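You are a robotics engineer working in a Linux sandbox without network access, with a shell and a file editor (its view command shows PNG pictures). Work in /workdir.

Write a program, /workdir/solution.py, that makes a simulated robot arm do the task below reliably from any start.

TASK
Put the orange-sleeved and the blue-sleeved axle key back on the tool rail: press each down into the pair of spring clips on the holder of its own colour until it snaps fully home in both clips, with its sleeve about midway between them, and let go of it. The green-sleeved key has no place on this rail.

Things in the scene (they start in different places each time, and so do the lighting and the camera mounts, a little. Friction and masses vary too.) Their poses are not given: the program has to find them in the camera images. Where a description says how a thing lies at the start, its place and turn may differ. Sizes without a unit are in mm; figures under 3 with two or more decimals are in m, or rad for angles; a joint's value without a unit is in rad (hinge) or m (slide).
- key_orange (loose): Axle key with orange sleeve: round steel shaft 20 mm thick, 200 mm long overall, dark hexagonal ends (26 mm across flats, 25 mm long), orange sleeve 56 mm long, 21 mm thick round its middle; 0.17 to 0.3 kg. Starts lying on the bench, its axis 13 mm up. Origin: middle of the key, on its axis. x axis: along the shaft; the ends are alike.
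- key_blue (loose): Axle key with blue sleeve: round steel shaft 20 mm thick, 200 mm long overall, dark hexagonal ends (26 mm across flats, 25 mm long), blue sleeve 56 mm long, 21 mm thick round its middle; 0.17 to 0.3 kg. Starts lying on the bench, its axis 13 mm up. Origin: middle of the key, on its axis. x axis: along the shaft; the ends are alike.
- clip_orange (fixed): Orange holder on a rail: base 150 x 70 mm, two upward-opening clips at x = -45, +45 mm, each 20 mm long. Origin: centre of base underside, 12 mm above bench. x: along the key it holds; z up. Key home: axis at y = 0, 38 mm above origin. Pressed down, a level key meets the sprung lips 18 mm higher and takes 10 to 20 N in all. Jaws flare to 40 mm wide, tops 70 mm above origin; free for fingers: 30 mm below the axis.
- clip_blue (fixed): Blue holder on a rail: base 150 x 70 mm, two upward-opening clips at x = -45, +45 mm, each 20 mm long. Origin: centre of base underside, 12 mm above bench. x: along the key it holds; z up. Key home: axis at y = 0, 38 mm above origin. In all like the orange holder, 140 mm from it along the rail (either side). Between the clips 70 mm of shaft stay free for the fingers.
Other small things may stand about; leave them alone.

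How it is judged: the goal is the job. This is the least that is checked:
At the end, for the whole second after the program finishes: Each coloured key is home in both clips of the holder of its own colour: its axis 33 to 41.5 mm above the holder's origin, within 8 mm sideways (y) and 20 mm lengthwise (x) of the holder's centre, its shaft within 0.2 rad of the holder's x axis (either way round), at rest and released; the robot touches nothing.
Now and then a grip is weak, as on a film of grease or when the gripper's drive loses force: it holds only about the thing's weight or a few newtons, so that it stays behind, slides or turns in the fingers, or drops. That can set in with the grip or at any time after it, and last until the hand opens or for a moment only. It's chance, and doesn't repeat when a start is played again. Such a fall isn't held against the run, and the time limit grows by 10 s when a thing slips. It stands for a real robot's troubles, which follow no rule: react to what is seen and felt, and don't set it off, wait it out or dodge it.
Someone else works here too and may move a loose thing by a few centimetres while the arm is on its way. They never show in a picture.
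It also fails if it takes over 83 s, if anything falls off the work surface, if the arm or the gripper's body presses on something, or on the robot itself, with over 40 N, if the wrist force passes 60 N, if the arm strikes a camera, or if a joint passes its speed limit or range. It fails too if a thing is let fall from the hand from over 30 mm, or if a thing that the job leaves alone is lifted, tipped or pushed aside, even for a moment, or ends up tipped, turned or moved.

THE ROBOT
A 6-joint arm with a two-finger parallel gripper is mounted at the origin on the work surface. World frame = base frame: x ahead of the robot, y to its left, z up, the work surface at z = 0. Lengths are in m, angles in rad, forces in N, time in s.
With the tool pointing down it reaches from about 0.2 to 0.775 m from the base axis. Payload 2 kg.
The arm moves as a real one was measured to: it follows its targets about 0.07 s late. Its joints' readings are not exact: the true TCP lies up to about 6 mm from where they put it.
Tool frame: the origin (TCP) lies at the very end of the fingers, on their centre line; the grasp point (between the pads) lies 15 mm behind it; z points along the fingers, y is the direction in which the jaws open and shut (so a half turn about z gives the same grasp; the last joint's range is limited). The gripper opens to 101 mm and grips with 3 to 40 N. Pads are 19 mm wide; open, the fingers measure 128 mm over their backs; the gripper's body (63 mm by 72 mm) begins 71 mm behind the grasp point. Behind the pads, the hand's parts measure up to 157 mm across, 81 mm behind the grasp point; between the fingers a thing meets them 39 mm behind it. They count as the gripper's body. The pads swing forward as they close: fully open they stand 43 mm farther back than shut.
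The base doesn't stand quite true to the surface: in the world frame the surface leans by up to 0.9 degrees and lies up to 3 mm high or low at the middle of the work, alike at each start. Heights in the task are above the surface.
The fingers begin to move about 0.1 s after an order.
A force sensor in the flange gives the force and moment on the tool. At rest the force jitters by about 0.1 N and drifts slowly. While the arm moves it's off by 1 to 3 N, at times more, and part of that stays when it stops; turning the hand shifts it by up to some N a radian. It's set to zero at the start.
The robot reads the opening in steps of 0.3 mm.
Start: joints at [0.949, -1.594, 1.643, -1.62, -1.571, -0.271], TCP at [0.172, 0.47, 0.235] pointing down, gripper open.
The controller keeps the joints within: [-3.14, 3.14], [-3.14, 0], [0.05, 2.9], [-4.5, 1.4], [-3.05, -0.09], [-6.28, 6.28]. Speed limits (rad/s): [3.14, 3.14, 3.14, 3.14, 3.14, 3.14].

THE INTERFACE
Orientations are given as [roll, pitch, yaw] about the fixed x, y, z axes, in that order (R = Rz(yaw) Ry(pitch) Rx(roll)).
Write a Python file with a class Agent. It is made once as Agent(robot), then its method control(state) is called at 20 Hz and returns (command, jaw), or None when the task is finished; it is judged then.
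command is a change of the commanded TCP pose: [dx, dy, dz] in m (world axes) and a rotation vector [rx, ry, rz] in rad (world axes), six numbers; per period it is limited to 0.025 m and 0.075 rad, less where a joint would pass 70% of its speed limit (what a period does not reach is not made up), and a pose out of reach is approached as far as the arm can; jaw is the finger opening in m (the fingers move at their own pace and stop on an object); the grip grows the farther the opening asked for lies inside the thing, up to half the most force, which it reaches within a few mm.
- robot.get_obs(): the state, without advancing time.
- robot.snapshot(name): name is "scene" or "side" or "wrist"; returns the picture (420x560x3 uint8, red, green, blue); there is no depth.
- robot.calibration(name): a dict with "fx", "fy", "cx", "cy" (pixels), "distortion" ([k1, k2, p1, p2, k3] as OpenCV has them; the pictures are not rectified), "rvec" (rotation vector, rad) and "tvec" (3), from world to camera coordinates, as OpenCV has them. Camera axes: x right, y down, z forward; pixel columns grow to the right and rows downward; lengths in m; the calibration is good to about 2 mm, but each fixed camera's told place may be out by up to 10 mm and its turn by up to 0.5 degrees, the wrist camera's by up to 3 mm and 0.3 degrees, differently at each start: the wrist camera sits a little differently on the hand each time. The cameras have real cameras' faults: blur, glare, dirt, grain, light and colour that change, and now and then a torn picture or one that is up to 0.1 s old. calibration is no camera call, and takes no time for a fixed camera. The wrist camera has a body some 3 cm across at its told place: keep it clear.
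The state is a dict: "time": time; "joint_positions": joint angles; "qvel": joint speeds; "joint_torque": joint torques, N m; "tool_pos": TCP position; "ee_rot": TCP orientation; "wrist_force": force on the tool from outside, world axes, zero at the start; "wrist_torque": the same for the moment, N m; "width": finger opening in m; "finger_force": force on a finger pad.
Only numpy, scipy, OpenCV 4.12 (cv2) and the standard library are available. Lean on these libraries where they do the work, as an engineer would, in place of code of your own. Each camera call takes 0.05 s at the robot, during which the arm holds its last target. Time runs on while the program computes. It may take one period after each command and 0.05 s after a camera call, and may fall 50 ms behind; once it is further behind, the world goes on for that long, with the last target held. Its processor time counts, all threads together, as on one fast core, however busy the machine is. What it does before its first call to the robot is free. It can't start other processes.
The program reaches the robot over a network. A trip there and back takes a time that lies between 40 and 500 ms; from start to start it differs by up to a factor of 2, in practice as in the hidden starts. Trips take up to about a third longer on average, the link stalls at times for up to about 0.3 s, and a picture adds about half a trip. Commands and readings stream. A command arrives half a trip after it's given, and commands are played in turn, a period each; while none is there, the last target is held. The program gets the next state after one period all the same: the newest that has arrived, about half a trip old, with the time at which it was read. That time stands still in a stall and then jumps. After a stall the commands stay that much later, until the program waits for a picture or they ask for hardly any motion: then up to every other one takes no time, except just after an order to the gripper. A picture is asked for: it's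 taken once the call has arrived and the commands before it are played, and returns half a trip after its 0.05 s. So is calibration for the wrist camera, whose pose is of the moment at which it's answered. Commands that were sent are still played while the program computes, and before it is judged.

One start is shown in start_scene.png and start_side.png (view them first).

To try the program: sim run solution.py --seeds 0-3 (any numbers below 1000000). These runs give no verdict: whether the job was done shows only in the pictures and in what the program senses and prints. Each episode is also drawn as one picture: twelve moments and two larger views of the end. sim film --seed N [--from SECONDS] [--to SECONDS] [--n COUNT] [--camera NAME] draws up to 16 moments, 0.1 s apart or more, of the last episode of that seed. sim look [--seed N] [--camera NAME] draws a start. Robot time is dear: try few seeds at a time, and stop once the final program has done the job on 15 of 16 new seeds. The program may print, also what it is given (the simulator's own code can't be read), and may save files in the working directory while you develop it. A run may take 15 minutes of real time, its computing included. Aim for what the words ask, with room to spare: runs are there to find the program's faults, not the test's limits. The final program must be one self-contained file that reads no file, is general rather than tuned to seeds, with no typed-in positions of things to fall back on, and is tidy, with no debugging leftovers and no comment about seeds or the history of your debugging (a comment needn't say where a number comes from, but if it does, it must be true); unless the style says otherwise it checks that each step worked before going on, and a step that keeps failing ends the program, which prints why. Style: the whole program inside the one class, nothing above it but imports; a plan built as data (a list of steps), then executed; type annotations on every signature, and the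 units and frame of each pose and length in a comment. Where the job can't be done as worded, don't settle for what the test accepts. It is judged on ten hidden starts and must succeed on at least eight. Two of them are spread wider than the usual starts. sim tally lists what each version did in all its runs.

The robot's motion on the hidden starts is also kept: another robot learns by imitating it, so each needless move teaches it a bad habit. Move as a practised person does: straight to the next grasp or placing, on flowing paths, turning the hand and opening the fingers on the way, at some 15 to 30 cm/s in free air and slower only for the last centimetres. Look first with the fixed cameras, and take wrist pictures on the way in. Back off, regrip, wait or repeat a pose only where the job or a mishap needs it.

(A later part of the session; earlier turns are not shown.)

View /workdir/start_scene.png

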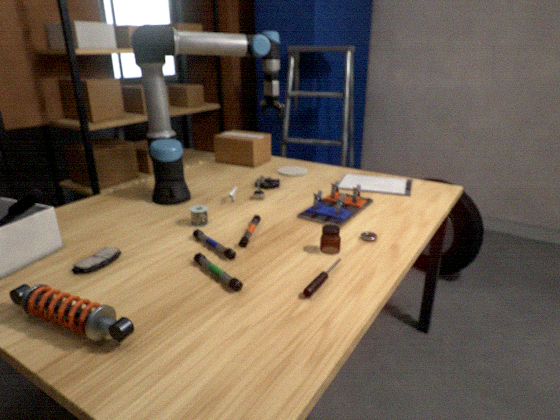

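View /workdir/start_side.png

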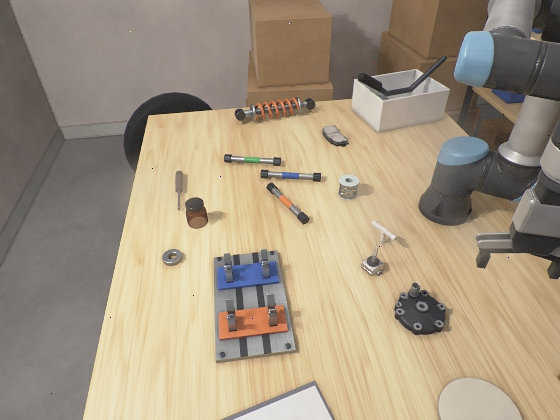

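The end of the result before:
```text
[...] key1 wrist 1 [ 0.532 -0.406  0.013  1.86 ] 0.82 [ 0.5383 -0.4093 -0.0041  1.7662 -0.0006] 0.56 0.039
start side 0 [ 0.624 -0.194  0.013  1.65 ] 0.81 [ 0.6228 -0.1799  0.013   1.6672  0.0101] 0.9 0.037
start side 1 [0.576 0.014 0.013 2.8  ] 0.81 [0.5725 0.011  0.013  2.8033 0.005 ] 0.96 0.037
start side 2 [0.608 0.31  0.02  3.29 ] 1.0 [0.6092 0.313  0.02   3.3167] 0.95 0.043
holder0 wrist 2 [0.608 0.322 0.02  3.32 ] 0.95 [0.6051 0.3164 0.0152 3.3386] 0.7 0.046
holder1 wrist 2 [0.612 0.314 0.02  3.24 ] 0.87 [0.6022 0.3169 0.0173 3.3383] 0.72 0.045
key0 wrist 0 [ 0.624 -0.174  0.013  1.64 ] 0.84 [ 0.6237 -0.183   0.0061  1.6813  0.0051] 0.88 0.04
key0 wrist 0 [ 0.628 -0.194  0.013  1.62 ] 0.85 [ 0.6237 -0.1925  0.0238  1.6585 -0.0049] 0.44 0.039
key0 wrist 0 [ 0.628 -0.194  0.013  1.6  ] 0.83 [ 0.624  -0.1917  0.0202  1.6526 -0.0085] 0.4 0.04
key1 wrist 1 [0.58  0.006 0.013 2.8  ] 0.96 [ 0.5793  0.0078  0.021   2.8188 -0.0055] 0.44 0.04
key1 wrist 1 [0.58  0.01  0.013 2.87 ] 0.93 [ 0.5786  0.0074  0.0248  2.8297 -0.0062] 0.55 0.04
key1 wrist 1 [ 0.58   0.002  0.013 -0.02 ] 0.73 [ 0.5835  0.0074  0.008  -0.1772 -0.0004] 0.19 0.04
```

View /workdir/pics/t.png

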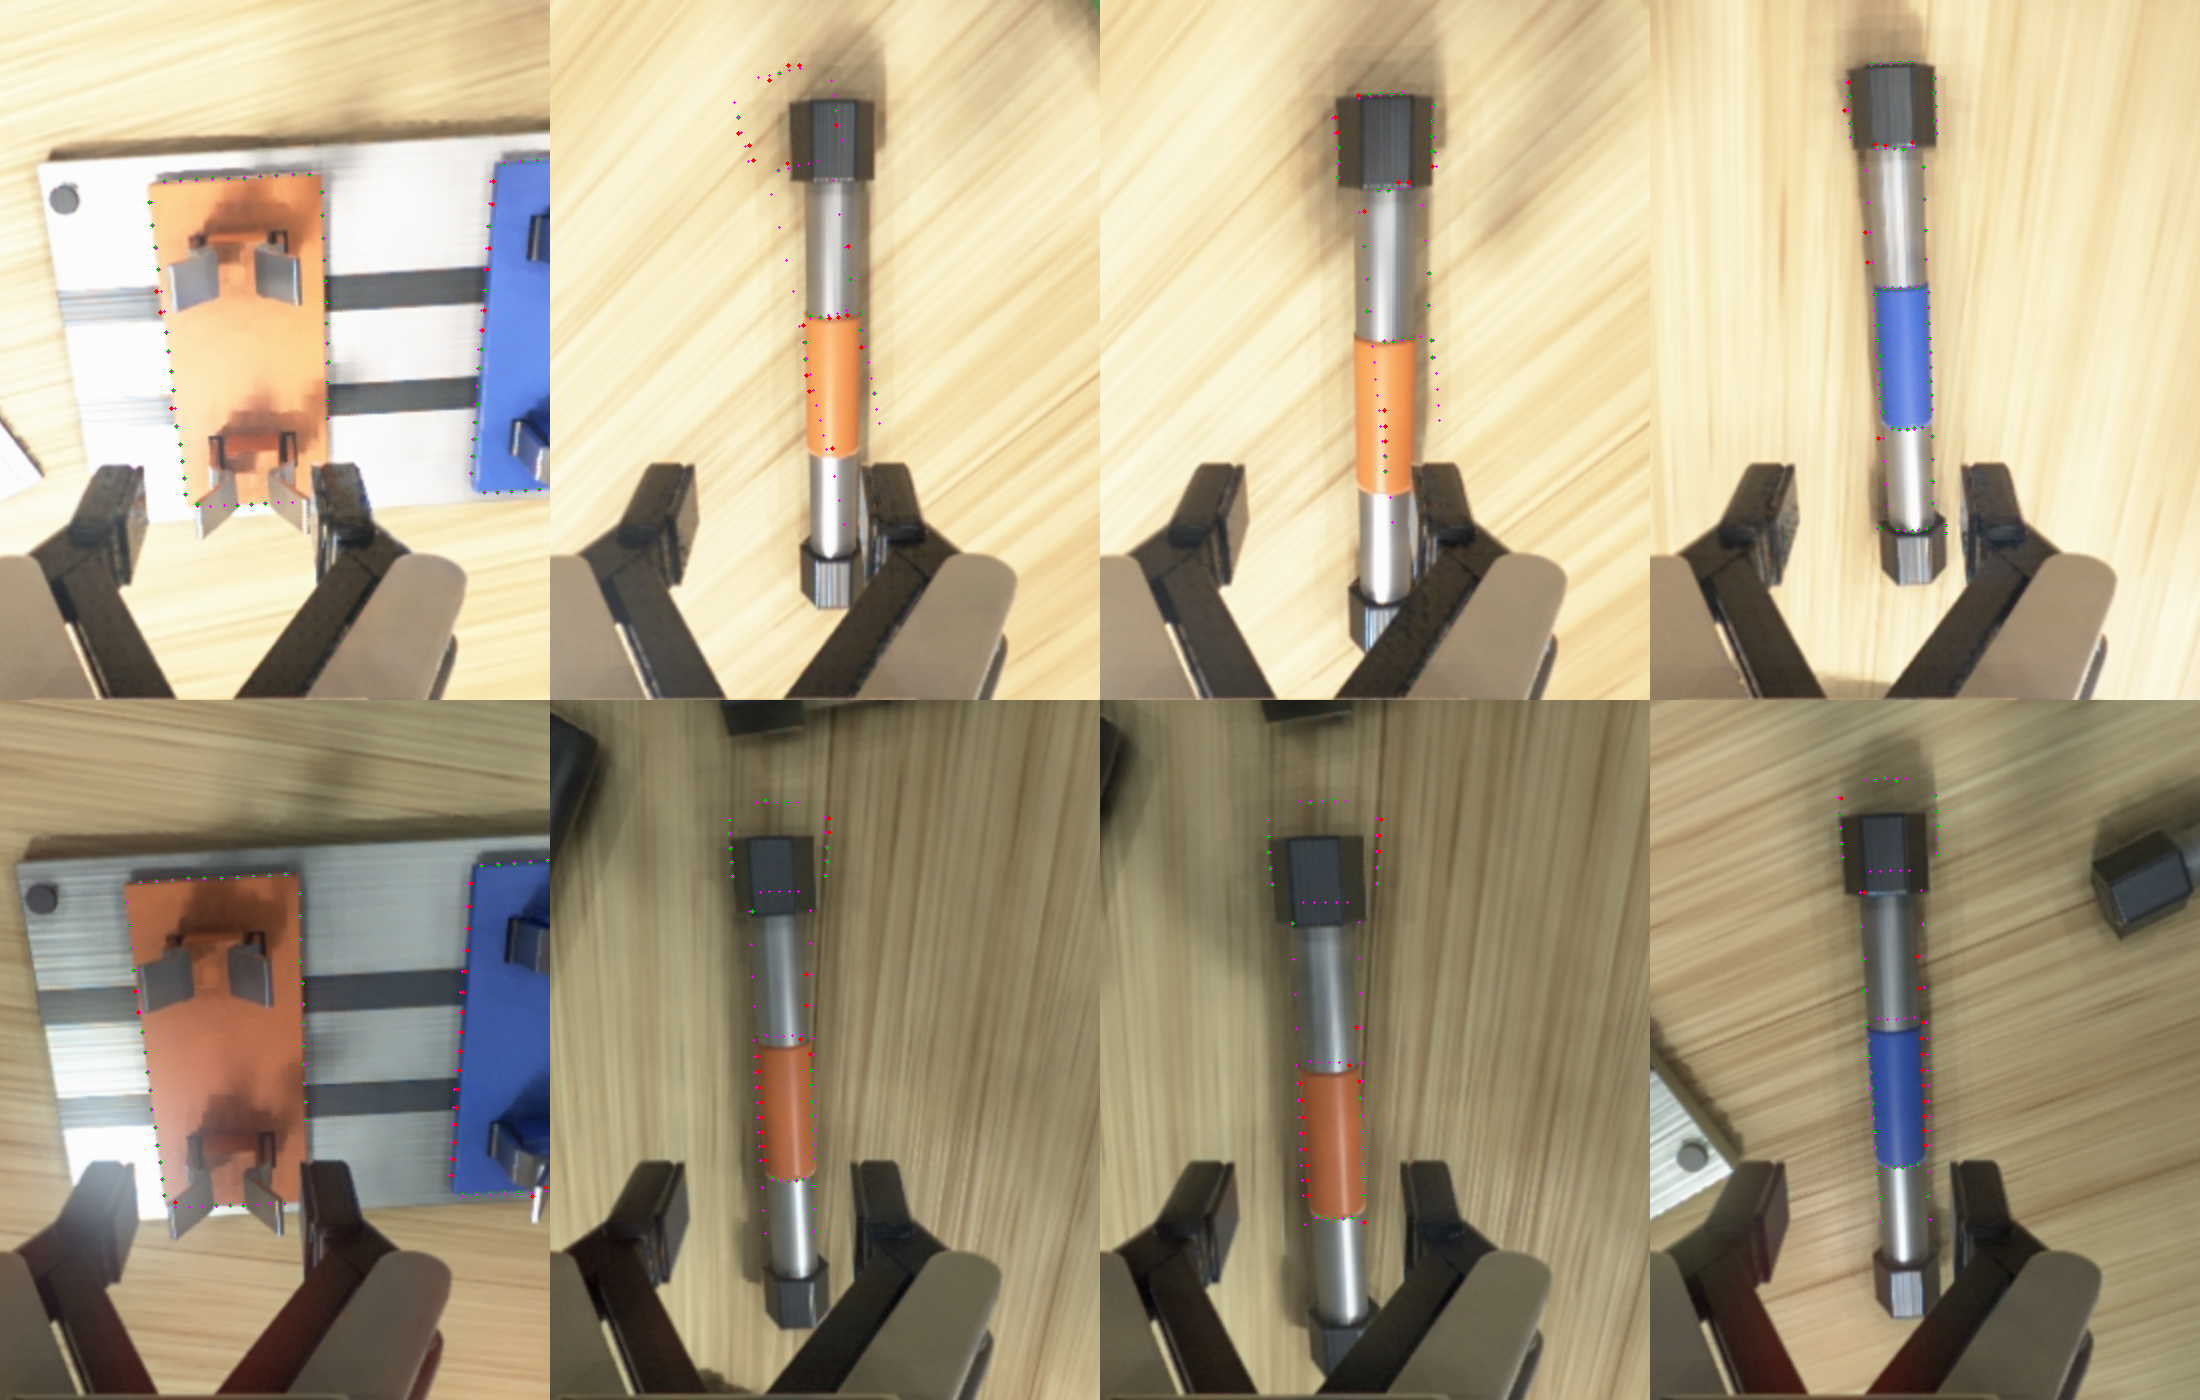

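```bash
cd /workdir; cat > dev/per3.py <<'E'
import cv2, numpy as np
from scipy import ndimage
from scipy.optimize import least_squares
from scipy.spatial.transform import Rotation
class Q:
    def __init__(self):
        self.rng=np.random.default_rng(0)
    def make_view(self,img,cal,tool=None):
        K=np.array([[cal['fx'],0,cal['cx']],[0,cal['fy'],cal['cy']],[0,0,1]])
        R=cv2.Rodrigues(cal['rvec'])[0];t=np.asarray(cal['tvec'])
        u=cv2.undistort(img,K,cal['distortion'])
        im=cv2.GaussianBlur(u.astype('f4'),(0,0),0.8)
        r,g,b=cv2.split(cv2.log(im+15));log=np.stack([1.3*r-g-0.3*b,b-0.7*g-0.3*r,-(r+g+b)/6])
        r,g,b=cv2.split(im);lin=np.stack([r-g,b-g,-(r+g+b)/3])
        v=dict(P=K@R,eye=-R.T@t,img=u)
        if tool:
            Rt,p,w=tool
            for e in(-1,1):
                q=np.array([[.011,w/2-.003,.0],[-.011,w/2-.003,-.003],[-.011,w/2-.005,-.034],[.011,.003,-.088],[.03,-.001,-.1],[.03,-.001,-.14],[.03,w/2+.025,-.14],[.014,w/2+.04,-.055],[.011,w/2+.012,0]])*[1,e,1]
                poly=np.round(self.project(v,p+q@Rt.T)).astype(np.int32)
                m=cv2.fillPoly(np.zeros(im.shape[:2],'u1'),[poly],1)>0
                log[:,m]=np.nan;lin[:,m]=np.nan
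                cv2.polylines(u,[poly],True,(255,255,0))
        v['log']=log;v['lin']=lin
        return v
    def project(self,v,p):
        q=(p-v['eye'])@v['P'].T
        return q[...,:2]/np.maximum(q[...,2:],1e-3)
    def sample(self,maps,ch,uv):
        out=np.empty(uv.shape[:-1],'f4')
        for k in np.unique(ch):
            q=uv[:,ch==k].astype('f4')
            out[:,ch==k]=cv2.remap(maps[k],q,None,cv2.INTER_LINEAR,borderMode=cv2.BORDER_CONSTANT,borderValue=np.nan)
        return out
    def peaks(self,v,ch,z,size,count):
        step=.004
        g=np.stack(np.meshgrid(np.arange(.1,.9,step),np.arange(-.65,.65,step),[z]),-1)[:,:,0]
        f=self.sample(v['log'],np.full(g.shape[1],ch),self.project(v,g));f[np.isnan(f)]=np.nanmedian(f)
        f=cv2.GaussianBlur(f,(0,0),size/step)-cv2.GaussianBlur(f,(0,0),2.5*size/step)
        m=(f==cv2.dilate(f,np.ones((5,5))))
        return g[m][np.argsort(-f[m])[:count]]
    def key_model(self,ch):
        rows=[];g=0
        for e in(-1,1):
            edges=[[[s,e*.0105,0,0,0,e,ch] for s in np.linspace(-.022,.022,6)]]
            edges+=[[[f*s,e*.015,0,0,0,e,2] for s in np.linspace(.08,.095,4)] for f in(-1,1)]
            L=np.linspace(-.005,.005,4)
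            edges+=[[[e*.028,l,.0098,.0098,e,0,ch] for l in L],[[e*.1,l,.013,-.013,e,0,2] for l in L]]
            for E in edges: rows+=[r+[g] for r in E];g+=1
        return dict(rows=np.array(rows),round=True)
    def rail_model(self,ch,side):
        rows=[];g=0
        for k,y in((ch,0),(1-ch,side*.14)):
            for e in(-1,1):
                for E in([[s,y+e*.035,0,-.008,0,e,k] for s in np.linspace(-.066,.066,10)],[[e*.075,y+s,0,-.008,e,0,k] for s in np.linspace(-.029,.029,8)]):
                    rows+=[r+[g] for r in E];g+=1
        return dict(rows=np.array(rows),round=False)
    def outline(self,model,poses,eye):
        r=model['rows'];F=Rotation.from_euler('ZYX',poses[:,3:]).as_matrix().transpose(0,2,1)
        to=eye-poses[:,:3]
        if model['round']:
            n=np.cross(to,F[:,0]);n/=np.linalg.norm(n,axis=1,keepdims=True);F=np.stack([F[:,0],n,np.cross(F[:,0],n)],1)
        el=np.einsum('nij,nj->ni',F,to)
        facing=el[:,:2]@r[:,4:6].T>np.sum(r[:,:2]*r[:,4:6],1)
        p=poses[:,None,:3]+r[:,:2]@F[:,:2]+np.where(facing,r[:,3],r[:,2])[...,None]*F[:,None,2]
        return p,r[:,4:6]@F[:,:2],r[:,[5,4]]@F[:,:2]
    def score(self,v,model,poses,gap):
        p,out,_=self.outline(model,poses,v['eye']);ch=model['rows'][:,6].astype(int)
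        c=self.sample(v['log'],ch,self.project(v,p-gap*out))-self.sample(v['log'],ch,self.project(v,p+gap*out))
        seen=~np.isnan(c);G=np.eye(int(model['rows'][-1,7])+1)[model['rows'][:,7].astype(int)]
        c=np.nan_to_num(c/(abs(c)+.15))
        e=(c@G+.5*.25)/(seen@G+.5)
        return np.exp(np.log(np.clip(e,.05,1)).mean(1))
    def polish(self,v,model,starts,spread):
        best=starts
        for k,gap in((1,.007),(.5,.005),(.3,.003),(.15,.002)):
            H=best[:,None]+k*spread*self.rng.normal(size=(150,6))*(np.arange(150)>0)[:,None]
            s=self.score(v,model,H.reshape(-1,6),gap).reshape(len(best),-1)
            best=np.take_along_axis(H,np.argsort(-s,1)[:,:5,None],1).mean(1)
        self.all=s.max(1)
        return best[s.max(1).argmax()],s.max()
    def search(self,v,model,centres,span,spread):
        yaws=np.arange(0,span,.1)
        H=np.zeros((len(centres),len(yaws),6));H[...,:3]=centres[:,None];H[...,3]=yaws
        s=self.score(v,model,H.reshape(-1,6),.009).reshape(len(centres),-1)
        return self.polish(v,model,H[np.arange(len(centres)),s.argmax(1)][np.argsort(-s.max(1))[:3]],spread)
    def fit(self,v,model,x,x0,sig,reaches):
        ch=model['rows'][:,6].astype(int)
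        for reach in reaches:
            p,out,tan=[a[0] for a in self.outline(model,x[None],v['eye'])]
            uv=self.project(v,p);t=self.project(v,p+1e-3*tan)-uv;n=t[:,::-1]*[1,-1];n/=np.linalg.norm(n,axis=1,keepdims=True)
            n*=np.sign(np.sum(n*(self.project(v,p+1e-3*out)-uv),1))[:,None]
            o=np.arange(-reach-1,reach+1.1,.5);prof=self.sample(v['lin'],ch,uv+o[:,None,None]*n).T
            g=np.nan_to_num(prof[:,:-4]-prof[:,4:]);o=o[2:-2]
            i=np.clip((g*np.exp(-.5*(o/reach)**2)).argmax(1),1,len(o)-2);j=np.arange(len(i))
            a,b,c=g[j,i-1],g[j,i],g[j,i+1]
            off=o[i]+.5*np.clip(.5*(a-c)/np.minimum(a-2*b+c,-1e-6),-1,1)
            vis=~np.isnan(prof).any(1)
            ok=vis&(b>4);tg=uv+off[:,None]*n
            sc=max(reach/4,.7)
            def res(y):
                return np.sum((self.project(v,self.outline(model,y[None],v['eye'])[0][0])-tg)*n,1)[ok]/sc
            def tot(y):
                r=res(y);return np.r_[np.sign(r)*np.sqrt(np.log1p(r*r)),(y-x0)/sig]
            x=least_squares(tot,x,x_scale=sig,max_nfev=5).x
        r=res(x)*sc
        self.dbg=(tg[ok],r,self.project(v,self.outline(model,x[None],v['eye'])[0][0])[vis])
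        return x,np.sum(abs(r)<1.2)/max(vis.sum(),1)
    def draw(self,v):
        I=cv2.resize(v['img'],None,fx=2,fy=2)
        for u,r in zip(*self.dbg[:2]): cv2.circle(I,tuple(np.round(u*2+.5).astype(int).tolist()),3,(0,200,0) if abs(r)<1.2 else (255,0,0),-1)
        for u in self.dbg[2]: cv2.circle(I,tuple(np.round(u*2+.5).astype(int).tolist()),1,(255,0,255),-1)
        return I
    def find(self,v,k,zs):
        if k<2: m=self.key_model(k);x,s=self.search(v,m,self.peaks(v,k,.01,.012,12),np.pi,np.array([.007,.007,zs,.05,0,0]))
        else: m=self.rail_model(0,1);x,s=self.search(v,m,np.r_[self.peaks(v,0,.017,.035,6)],2*np.pi,np.array([.01,.01,zs,.05,0,0]))
        y,q=self.fit(v,m,x,x,np.array([.02,.02,zs*2+1e-5,.2,.005,.005]),[4,2.5])
        return x,s,y,q
if __name__=='__main__':
    import pickle,glob,time
    np.set_printoptions(precision=4,suppress=True,linewidth=200)
    p=Q();ims=[]
    for f in sorted(glob.glob('d/p_*.pkl')):
        log,pics=pickle.load(open(f,'rb'))
        for tag,c,im,cal,o in pics:
            if c=='scene' or (tag=='start' and c=='wrist'):continue
            v=p.make_view(im,cal,(Rotation.from_euler('xyz',o['ee_rot']).as_matrix(),o['tool_pos'],o['width']) if c=='wrist' else None)
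            for k in ([0,1,2] if tag=='start' else [2] if tag[0]=='h' else [1] if tag=='jaw' else [int(tag[-1])]):
                t=time.time()
                x,s,y,q=p.find(v,k,.004 if c=='wrist' else 0)
                print(tag,c,k,x[:4],p.all.round(2),y,round(q,2),round(time.time()-t,3))
                if c=='wrist': ims.append(p.draw(v)[:,250:850])
    cv2.imwrite('pics/t.png',np.vstack([np.hstack([ims[i+j] for j in(0,3,4,11)]) for i in(0,13)])[...,::-1])
    for f in sorted(glob.glob('d/g_*.pkl')):
        d=pickle.load(open(f,'rb'))
        for c in['side','scene']:
            v=p.make_view(d[c],d['cal_'+c])
            for k in range(3):
                x,s,y,q=p.find(v,k,0);print(y[[0,1,3]].round(3),p.all.round(2),round(q,2),end=' | ')
            print(c)
E
python3 dev/per3.py
```

View /workdir/pics/t.png

```text
start side 0 [ 0.4597 -0.0413  0.01    2.4028] [0.52 0.14 0.2 ] [ 0.4594 -0.0414  0.01    2.4012 -0.002  -0.    ] 1.0 0.032
start side 1 [ 0.5413 -0.393   0.01    1.7016] [0.42 0.18 0.13] [ 0.541  -0.3909  0.01    1.7035 -0.0033  0.    ] 0.98 0.03
start side 2 [0.5359 0.3568 0.017  2.9469] [0.57 0.12 0.1 ] [ 0.5358  0.3557  0.017   2.9485 -0.0004 -0.0074] 0.99 0.034
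holder0 wrist 2 [0.5341 0.3509 0.0143 2.9624] [0.58 0.19 0.25] [ 0.5336  0.3511  0.0148  2.9645  0.0014 -0.0034] 0.82 0.034
holder1 wrist 2 [ 0.1328 -0.032   0.0173  1.6195] [0.23 0.22 0.23] [ 0.1328 -0.032   0.0173  1.6195  0.      0.    ] 0.0 0.029
key0 wrist 0 [ 0.457  -0.0522  0.0109  2.4184] [0.53 0.22 0.27] [ 0.4562 -0.0513  0.0077  2.425  -0.0023 -0.    ] 0.97 0.03
key0 wrist 0 [ 0.4566 -0.0524  0.0105  2.421 ] [0.54 0.28 0.27] [ 0.4561 -0.0515  0.0069  2.4248 -0.0015  0.    ] 0.89 0.03
key0 wrist 0 [ 0.4567 -0.052   0.0099  2.4203] [0.53 0.25 0.21] [ 0.4559 -0.0514  0.0068  2.4244 -0.0019  0.    ] 0.87 0.03
key1 wrist 1 [ 0.5388 -0.4145  0.0099  1.7177] [0.55 0.25 0.16] [ 0.5384 -0.4131  0.0035  1.7193 -0.0017 -0.    ] 0.95 0.03
key1 wrist 1 [ 0.5384 -0.4149  0.0097  1.719 ] [0.54 0.27 0.23] [ 0.5384 -0.4131  0.0034  1.7192 -0.0036  0.    ] 1.0 0.03
key1 wrist 1 [ 0.5383 -0.4142  0.0083  1.7152] [0.55 0.26 0.25] [ 0.5383 -0.4132  0.0025  1.7181 -0.0012  0.    ] 1.0 0.03
jaw wrist 1 [ 0.5387 -0.4144  0.0067  1.7182] [0.61 0.26 0.25] [ 0.5386 -0.4131  0.0028  1.7168 -0.0009  0.    ] 0.93 0.03
jaw wrist 1 [ 0.5389 -0.4148  0.0104  1.7178] [0.59 0.26 0.24] [ 0.5386 -0.4131  0.0033  1.7174 -0.0014 -0.    ] 0.95 0.029
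jaw wrist 1 [ 0.5385 -0.4146  0.0096  1.7157] [0.56 0.26 0.25] [ 0.5385 -0.4131  0.0033  1.7192 -0.0014  0.    ] 1.0 0.029
jaw wrist 1 [ 0.5383 -0.4142  0.0107  1.7183] [0.54 0.26 0.23] [ 0.5385 -0.4131  0.0028  1.7191  0.0001 -0.    ] 1.0 0.029
jaw wrist 1 [ 0.539  -0.414   0.0111  1.7102] [0.49 0.27 0.15] [ 0.5386 -0.4131  0.0028  1.7161 -0.0001 -0.    ] 1.0 0.03
start side 0 [ 0.6236 -0.1918  0.01    1.6667] [0.34 0.23 0.16] [ 0.6229 -0.1848  0.01    1.6692 -0.0006 -0.    ] 0.89 0.029
start side 1 [0.5729 0.008  0.01   2.8105] [0.5  0.18 0.2 ] [0.5726 0.0077 0.01   2.8105 0.0004 0.    ] 1.0 0.029
start side 2 [0.6092 0.3121 0.017  3.3129] [0.58 0.1  0.08] [ 0.6091  0.311   0.017   3.3171  0.0005 -0.0028] 0.97 0.031
holder0 wrist 2 [0.6061 0.3171 0.0161 3.3338] [0.62 0.24 0.2 ] [ 0.6051  0.3164  0.0159  3.3387  0.0032 -0.0028] 0.74 0.034
holder1 wrist 2 [0.6266 0.3199 0.0171 3.2402] [0.28 0.26 0.24] [0.6158 0.3197 0.0174 3.3157 0.0008 0.0005] 0.49 0.034
key0 wrist 0 [ 0.6238 -0.1846  0.0088  1.6838] [0.61 0.19 0.17] [ 0.6234 -0.1834  0.007   1.6816 -0.002  -0.    ] 0.91 0.031
key0 wrist 0 [ 0.6246 -0.1858  0.0114  1.681 ] [0.57 0.25 0.19] [ 0.6235 -0.1834  0.0064  1.6869 -0.001   0.    ] 0.92 0.031
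key0 wrist 0 [ 0.6235 -0.1848  0.0086  1.687 ] [0.52 0.26 0.19] [ 0.6235 -0.1835  0.0063  1.6878 -0.0013  0.    ] 0.89 0.03
key1 wrist 1 [0.5722 0.0111 0.0137 2.8218] [0.59 0.25 0.26] [ 0.5707  0.0114  0.0089  2.84   -0.0023  0.    ] 1.0 0.03
key1 wrist 1 [0.572  0.0119 0.0092 2.8196] [0.56 0.25 0.28] [ 0.5708  0.0114  0.0078  2.8386 -0.0001  0.    ] 1.0 0.03
key1 wrist 1 [0.5719 0.0107 0.0102 2.8334] [0.55 0.23 0.21] [ 0.5708  0.0114  0.0077  2.8389 -0.0002  0.    ] 0.94 0.029
jaw wrist 1 [0.5718 0.0107 0.0129 2.8348] [0.6  0.25 0.28] [ 0.5707  0.0116  0.0088  2.8369 -0.0023  0.    ] 1.0 0.03
jaw wrist 1 [0.5716 0.0111 0.0118 2.8359] [0.61 0.25 0.28] [ 0.5707  0.0116  0.0087  2.837  -0.0024  0.    ] 1.0 0.029
jaw wrist 1 [0.5715 0.0106 0.0125 2.841 ] [0.56 0.25 0.23] [ 0.5707  0.0114  0.0086  2.8399 -0.0016  0.    ] 1.0 0.03
jaw wrist 1 [0.5716 0.0112 0.0093 2.831 ] [0.55 0.25 0.2 ] [ 0.5706  0.0115  0.0077  2.8396  0.     -0.    ] 1.0 0.03
jaw wrist 1 [0.5718 0.0111 0.0111 2.8366] [0.51 0.24 0.28] [ 0.5707  0.0117  0.0078  2.8364 -0.0001  0.    ] 1.0 0.031
[ 0.623 -0.185  1.669] [0.34 0.23 0.16] 0.89 | [0.573 0.008 2.81 ] [0.5 0.2 0.2] 1.0 | [0.609 0.311 3.317] [0.58 0.13 0.1 ] 0.97 | side
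[ 0.628 -0.193  1.675] [0.36 0.22 0.18] 0.89 | [0.576 0.008 2.803] [0.38 0.22 0.2 ] 1.0 | [0.603 0.328 3.334] [0.17 0.26 0.1 ] 0.9 | scene
[ 0.459 -0.041  2.401] [0.51 0.2  0.16] 1.0 | [ 0.541 -0.391  1.704] [0.42 0.18 0.13] 0.98 | [0.536 0.356 2.948] [0.57 0.1  0.07] 0.99 | side
[ 0.441 -0.025  2.397] [0.34 0.19 0.15] 0.93 | [ 0.529 -0.406  1.703] [0.52 0.26 0.17] 0.98 | [ 0.346 -0.647  2.183] [0.12 0.14 0.09] 0.38 | scene
[ 0.572 -0.337  0.901] [0.49 0.17 0.16] 1.0 | [ 0.51  -0.185  2.2  ] [0.53 0.18 0.15] 1.0 | [0.553 0.203 3.169] [0.54 0.17 0.09] 0.97 | side
[ 0.58  -0.341  0.943] [0.59 0.26 0.17] 0.98 | [ 0.519 -0.194  2.211] [0.46 0.23 0.22] 1.0 | [0.553 0.204 3.179] [0.29 0.11 0.11] 0.81 | scene
[ 0.654 -0.268  2.446] [0.49 0.17 0.16] 1.0 | [ 0.576 -0.024  2.038] [0.51 0.17 0.15] 1.0 | [0.432 0.319 2.977] [0.56 0.13 0.1 ] 0.97 | side
[ 0.643 -0.28   2.447] [0.47 0.18 0.16] 0.98 | [ 0.56  -0.027  2.048] [0.4  0.22 0.21] 1.0 | [0.404 0.338 2.988] [0.3  0.14 0.1 ] 0.86 | scene
[ 0.623 -0.001  1.599] [0.47 0.17 0.19] 0.98 | [ 0.566 -0.25   0.298] [0.49 0.19 0.18] 1.0 | [0.518 0.387 2.976] [0.56 0.14 0.08] 0.9 | side
[0.606 0.012 1.598] [0.49 0.25 0.2 ] 0.95 | [ 0.55  -0.251  0.326] [0.47 0.26 0.25] 0.89 | [0.492 0.423 3.011] [0.24 0.12 0.11] 0.82 | scene
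[ 0.538 -0.117  1.649] [0.47 0.2  0.17] 0.95 | [ 0.531 -0.36   3.056] [0.51 0.2  0.2 ] 1.0 | [0.515 0.236 6.2  ] [0.58 0.25 0.13] 0.94 | side
[ 0.537 -0.133  1.68 ] [0.45 0.23 0.19] 0.84 | [ 0.53  -0.383  3.064] [0.56 0.24 0.22] 0.95 | [0.508 0.241 6.205] [0.28 0.15 0.12] 0.93 | scene
[ 0.465 -0.227  0.41 ] [0.48 0.18 0.18] 1.0 | [0.685 0.008 2.559] [0.51 0.18 0.17] 1.0 | [0.433 0.069 6.231] [0.51 0.16 0.08] 0.92 | side
[ 0.463 -0.235  0.545] [0.44 0.19 0.21] 0.73 | [0.678 0.021 2.56 ] [0.47 0.27 0.16] 1.0 | [ 0.422  0.081 -0.055] [0.32 0.14 0.09] 0.88 | scene
[ 0.523 -0.225  1.309] [0.42 0.18 0.21] 0.95 | [ 0.429 -0.013  1.839] [0.51 0.22 0.2 ] 1.0 | [0.618 0.214 3.036] [0.53 0.12 0.11] 0.94 | side
[ 0.512 -0.223  1.313] [0.5  0.22 0.17] 1.0 | [ 0.417 -0.003  1.834] [0.44 0.23 0.18] 1.0 | [0.642 0.242 2.806] [0.18 0.1  0.12] 0.43 | scene
[0.566 0.028 0.962] [0.45 0.17 0.15] 1.0 | [ 0.464 -0.271  0.31 ] [0.47 0.19 0.16] 0.91 | [0.429 0.191 0.117] [0.42 0.17 0.09] 0.89 | side
[0.592 0.02  1.025] [0.52 0.18 0.15] 0.95 | [ 0.495 -0.277  0.316] [0.46 0.17 0.17] 0.84 | [0.46  0.175 0.467] [0.24 0.1  0.08] 0.65 | scene
[ 0.654 -0.142  2.597] [0.51 0.21 0.24] 1.0 | [ 0.487 -0.385  0.705] [0.44 0.16 0.16] 0.98 | [0.644 0.096 0.115] [0.49 0.14 0.1 ] 0.92 | side
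[ 0.64  -0.158  2.601] [0.45 0.3  0.22] 0.86 | [ 0.472 -0.426  0.737] [0.6  0.25 0.2 ] 1.0 | [0.62  0.111 6.385] [0.19 0.11 0.15] 0.74 | scene
[ 0.547 -0.381  2.69 ] [0.46 0.16 0.17] 1.0 | [ 0.559 -0.17   2.154] [0.43 0.16 0.17] 1.0 | [0.616 0.175 3.005] [0.46 0.1  0.1 ] 0.93 | side
[ 0.553 -0.401  2.662] [0.39 0.23 0.25] 0.86 | [ 0.562 -0.177  2.156] [0.39 0.23 0.19] 1.0 | [0.646 0.193 2.811] [0.19 0.11 0.18] 0.58 | scene
[ 0.451 -0.266  2.129] [0.42 0.21 0.17] 0.89 | [ 0.658 -0.104  1.312] [0.49 0.17 0.19] 1.0 | [0.498 0.229 6.099] [0.57 0.09 0.08] 0.96 | side
[ 0.438 -0.28   2.144] [0.44 0.18 0.21] 0.91 | [ 0.64  -0.11   1.348] [0.56 0.19 0.22] 0.93 | [0.476 0.235 6.098] [0.33 0.11 0.13] 0.85 | scene
[ 0.45  -0.018  2.808] [0.47 0.2  0.2 ] 0.93 | [ 0.653 -0.183  1.369] [0.43 0.18 0.15] 1.0 | [0.539 0.325 3.017] [0.45 0.09 0.08] 0.96 | side
[ 0.468 -0.037  2.798] [0.45 0.2  0.28] 0.98 | [ 0.661 -0.199  1.38 ] [0.52 0.17 0.15] 1.0 | [0.549 0.309 3.043] [0.23 0.13 0.12] 0.85 | scene
[ 0.53  -0.024  0.065] [0.51 0.16 0.17] 1.0 | [ 0.418 -0.172  1.333] [0.47 0.15 0.19] 1.0 | [0.631 0.312 3.046] [0.58 0.09 0.1 ] 0.97 | side
[ 0.536 -0.02   0.044] [0.51 0.23 0.16] 0.95 | [ 0.429 -0.175  1.385] [0.49 0.28 0.18] 1.0 | [0.672 0.326 2.778] [0.18 0.09 0.09] 0.6 | scene
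[ 0.63  -0.154  2.024] [0.4  0.18 0.17] 0.95 | [ 0.469 -0.202  0.697] [0.32 0.19 0.14] 0.86 | [0.503 0.277 6.1  ] [0.57 0.26 0.1 ] 0.94 | side
[ 0.638 -0.165  2.029] [0.21 0.45 0.21] 0.95 | [ 0.477 -0.217  0.727] [0.51 0.21 0.2 ] 1.0 | [0.506 0.293 6.126] [0.3  0.12 0.14] 0.85 | scene
[ 0.525 -0.39   0.889] [0.43 0.19 0.19] 0.95 | [ 0.649 -0.149  1.75 ] [0.48 0.18 0.15] 1.0 | [0.62  0.169 0.15 ] [0.56 0.2  0.1 ] 1.0 | side
[ 0.51  -0.392  0.937] [0.56 0.26 0.25] 0.98 | [ 0.629 -0.138  1.754] [0.5  0.22 0.18] 1.0 | [0.593 0.207 0.146] [0.35 0.12 0.12] 0.82 | scene
[ 0.433 -0.271  0.969] [0.42 0.16 0.16] 0.91 | [ 0.505 -0.143  2.891] [0.46 0.21 0.21] 0.73 | [0.592 0.145 3.08 ] [0.34 0.1  0.08] 0.86 | side
[ 0.44  -0.279  1.006] [0.42 0.27 0.25] 0.8 | [ 0.51  -0.146  2.806] [0.4  0.18 0.21] 1.0 | [0.593 0.164 3.051] [0.18 0.13 0.12] 0.75 | scene
[ 0.454 -0.228  0.3  ] [0.51 0.14 0.18] 1.0 | [ 0.602 -0.198  1.439] [0.46 0.15 0.17] 1.0 | [ 0.516  0.024 -0.052] [0.54 0.16 0.1 ] 0.96 | side
[ 0.463 -0.227  0.326] [0.5  0.23 0.15] 0.89 | [ 0.611 -0.196  1.486] [0.38 0.2  0.15] 0.7 | [0.515 0.041 6.206] [0.16 0.21 0.1 ] 0.68 | scene
```

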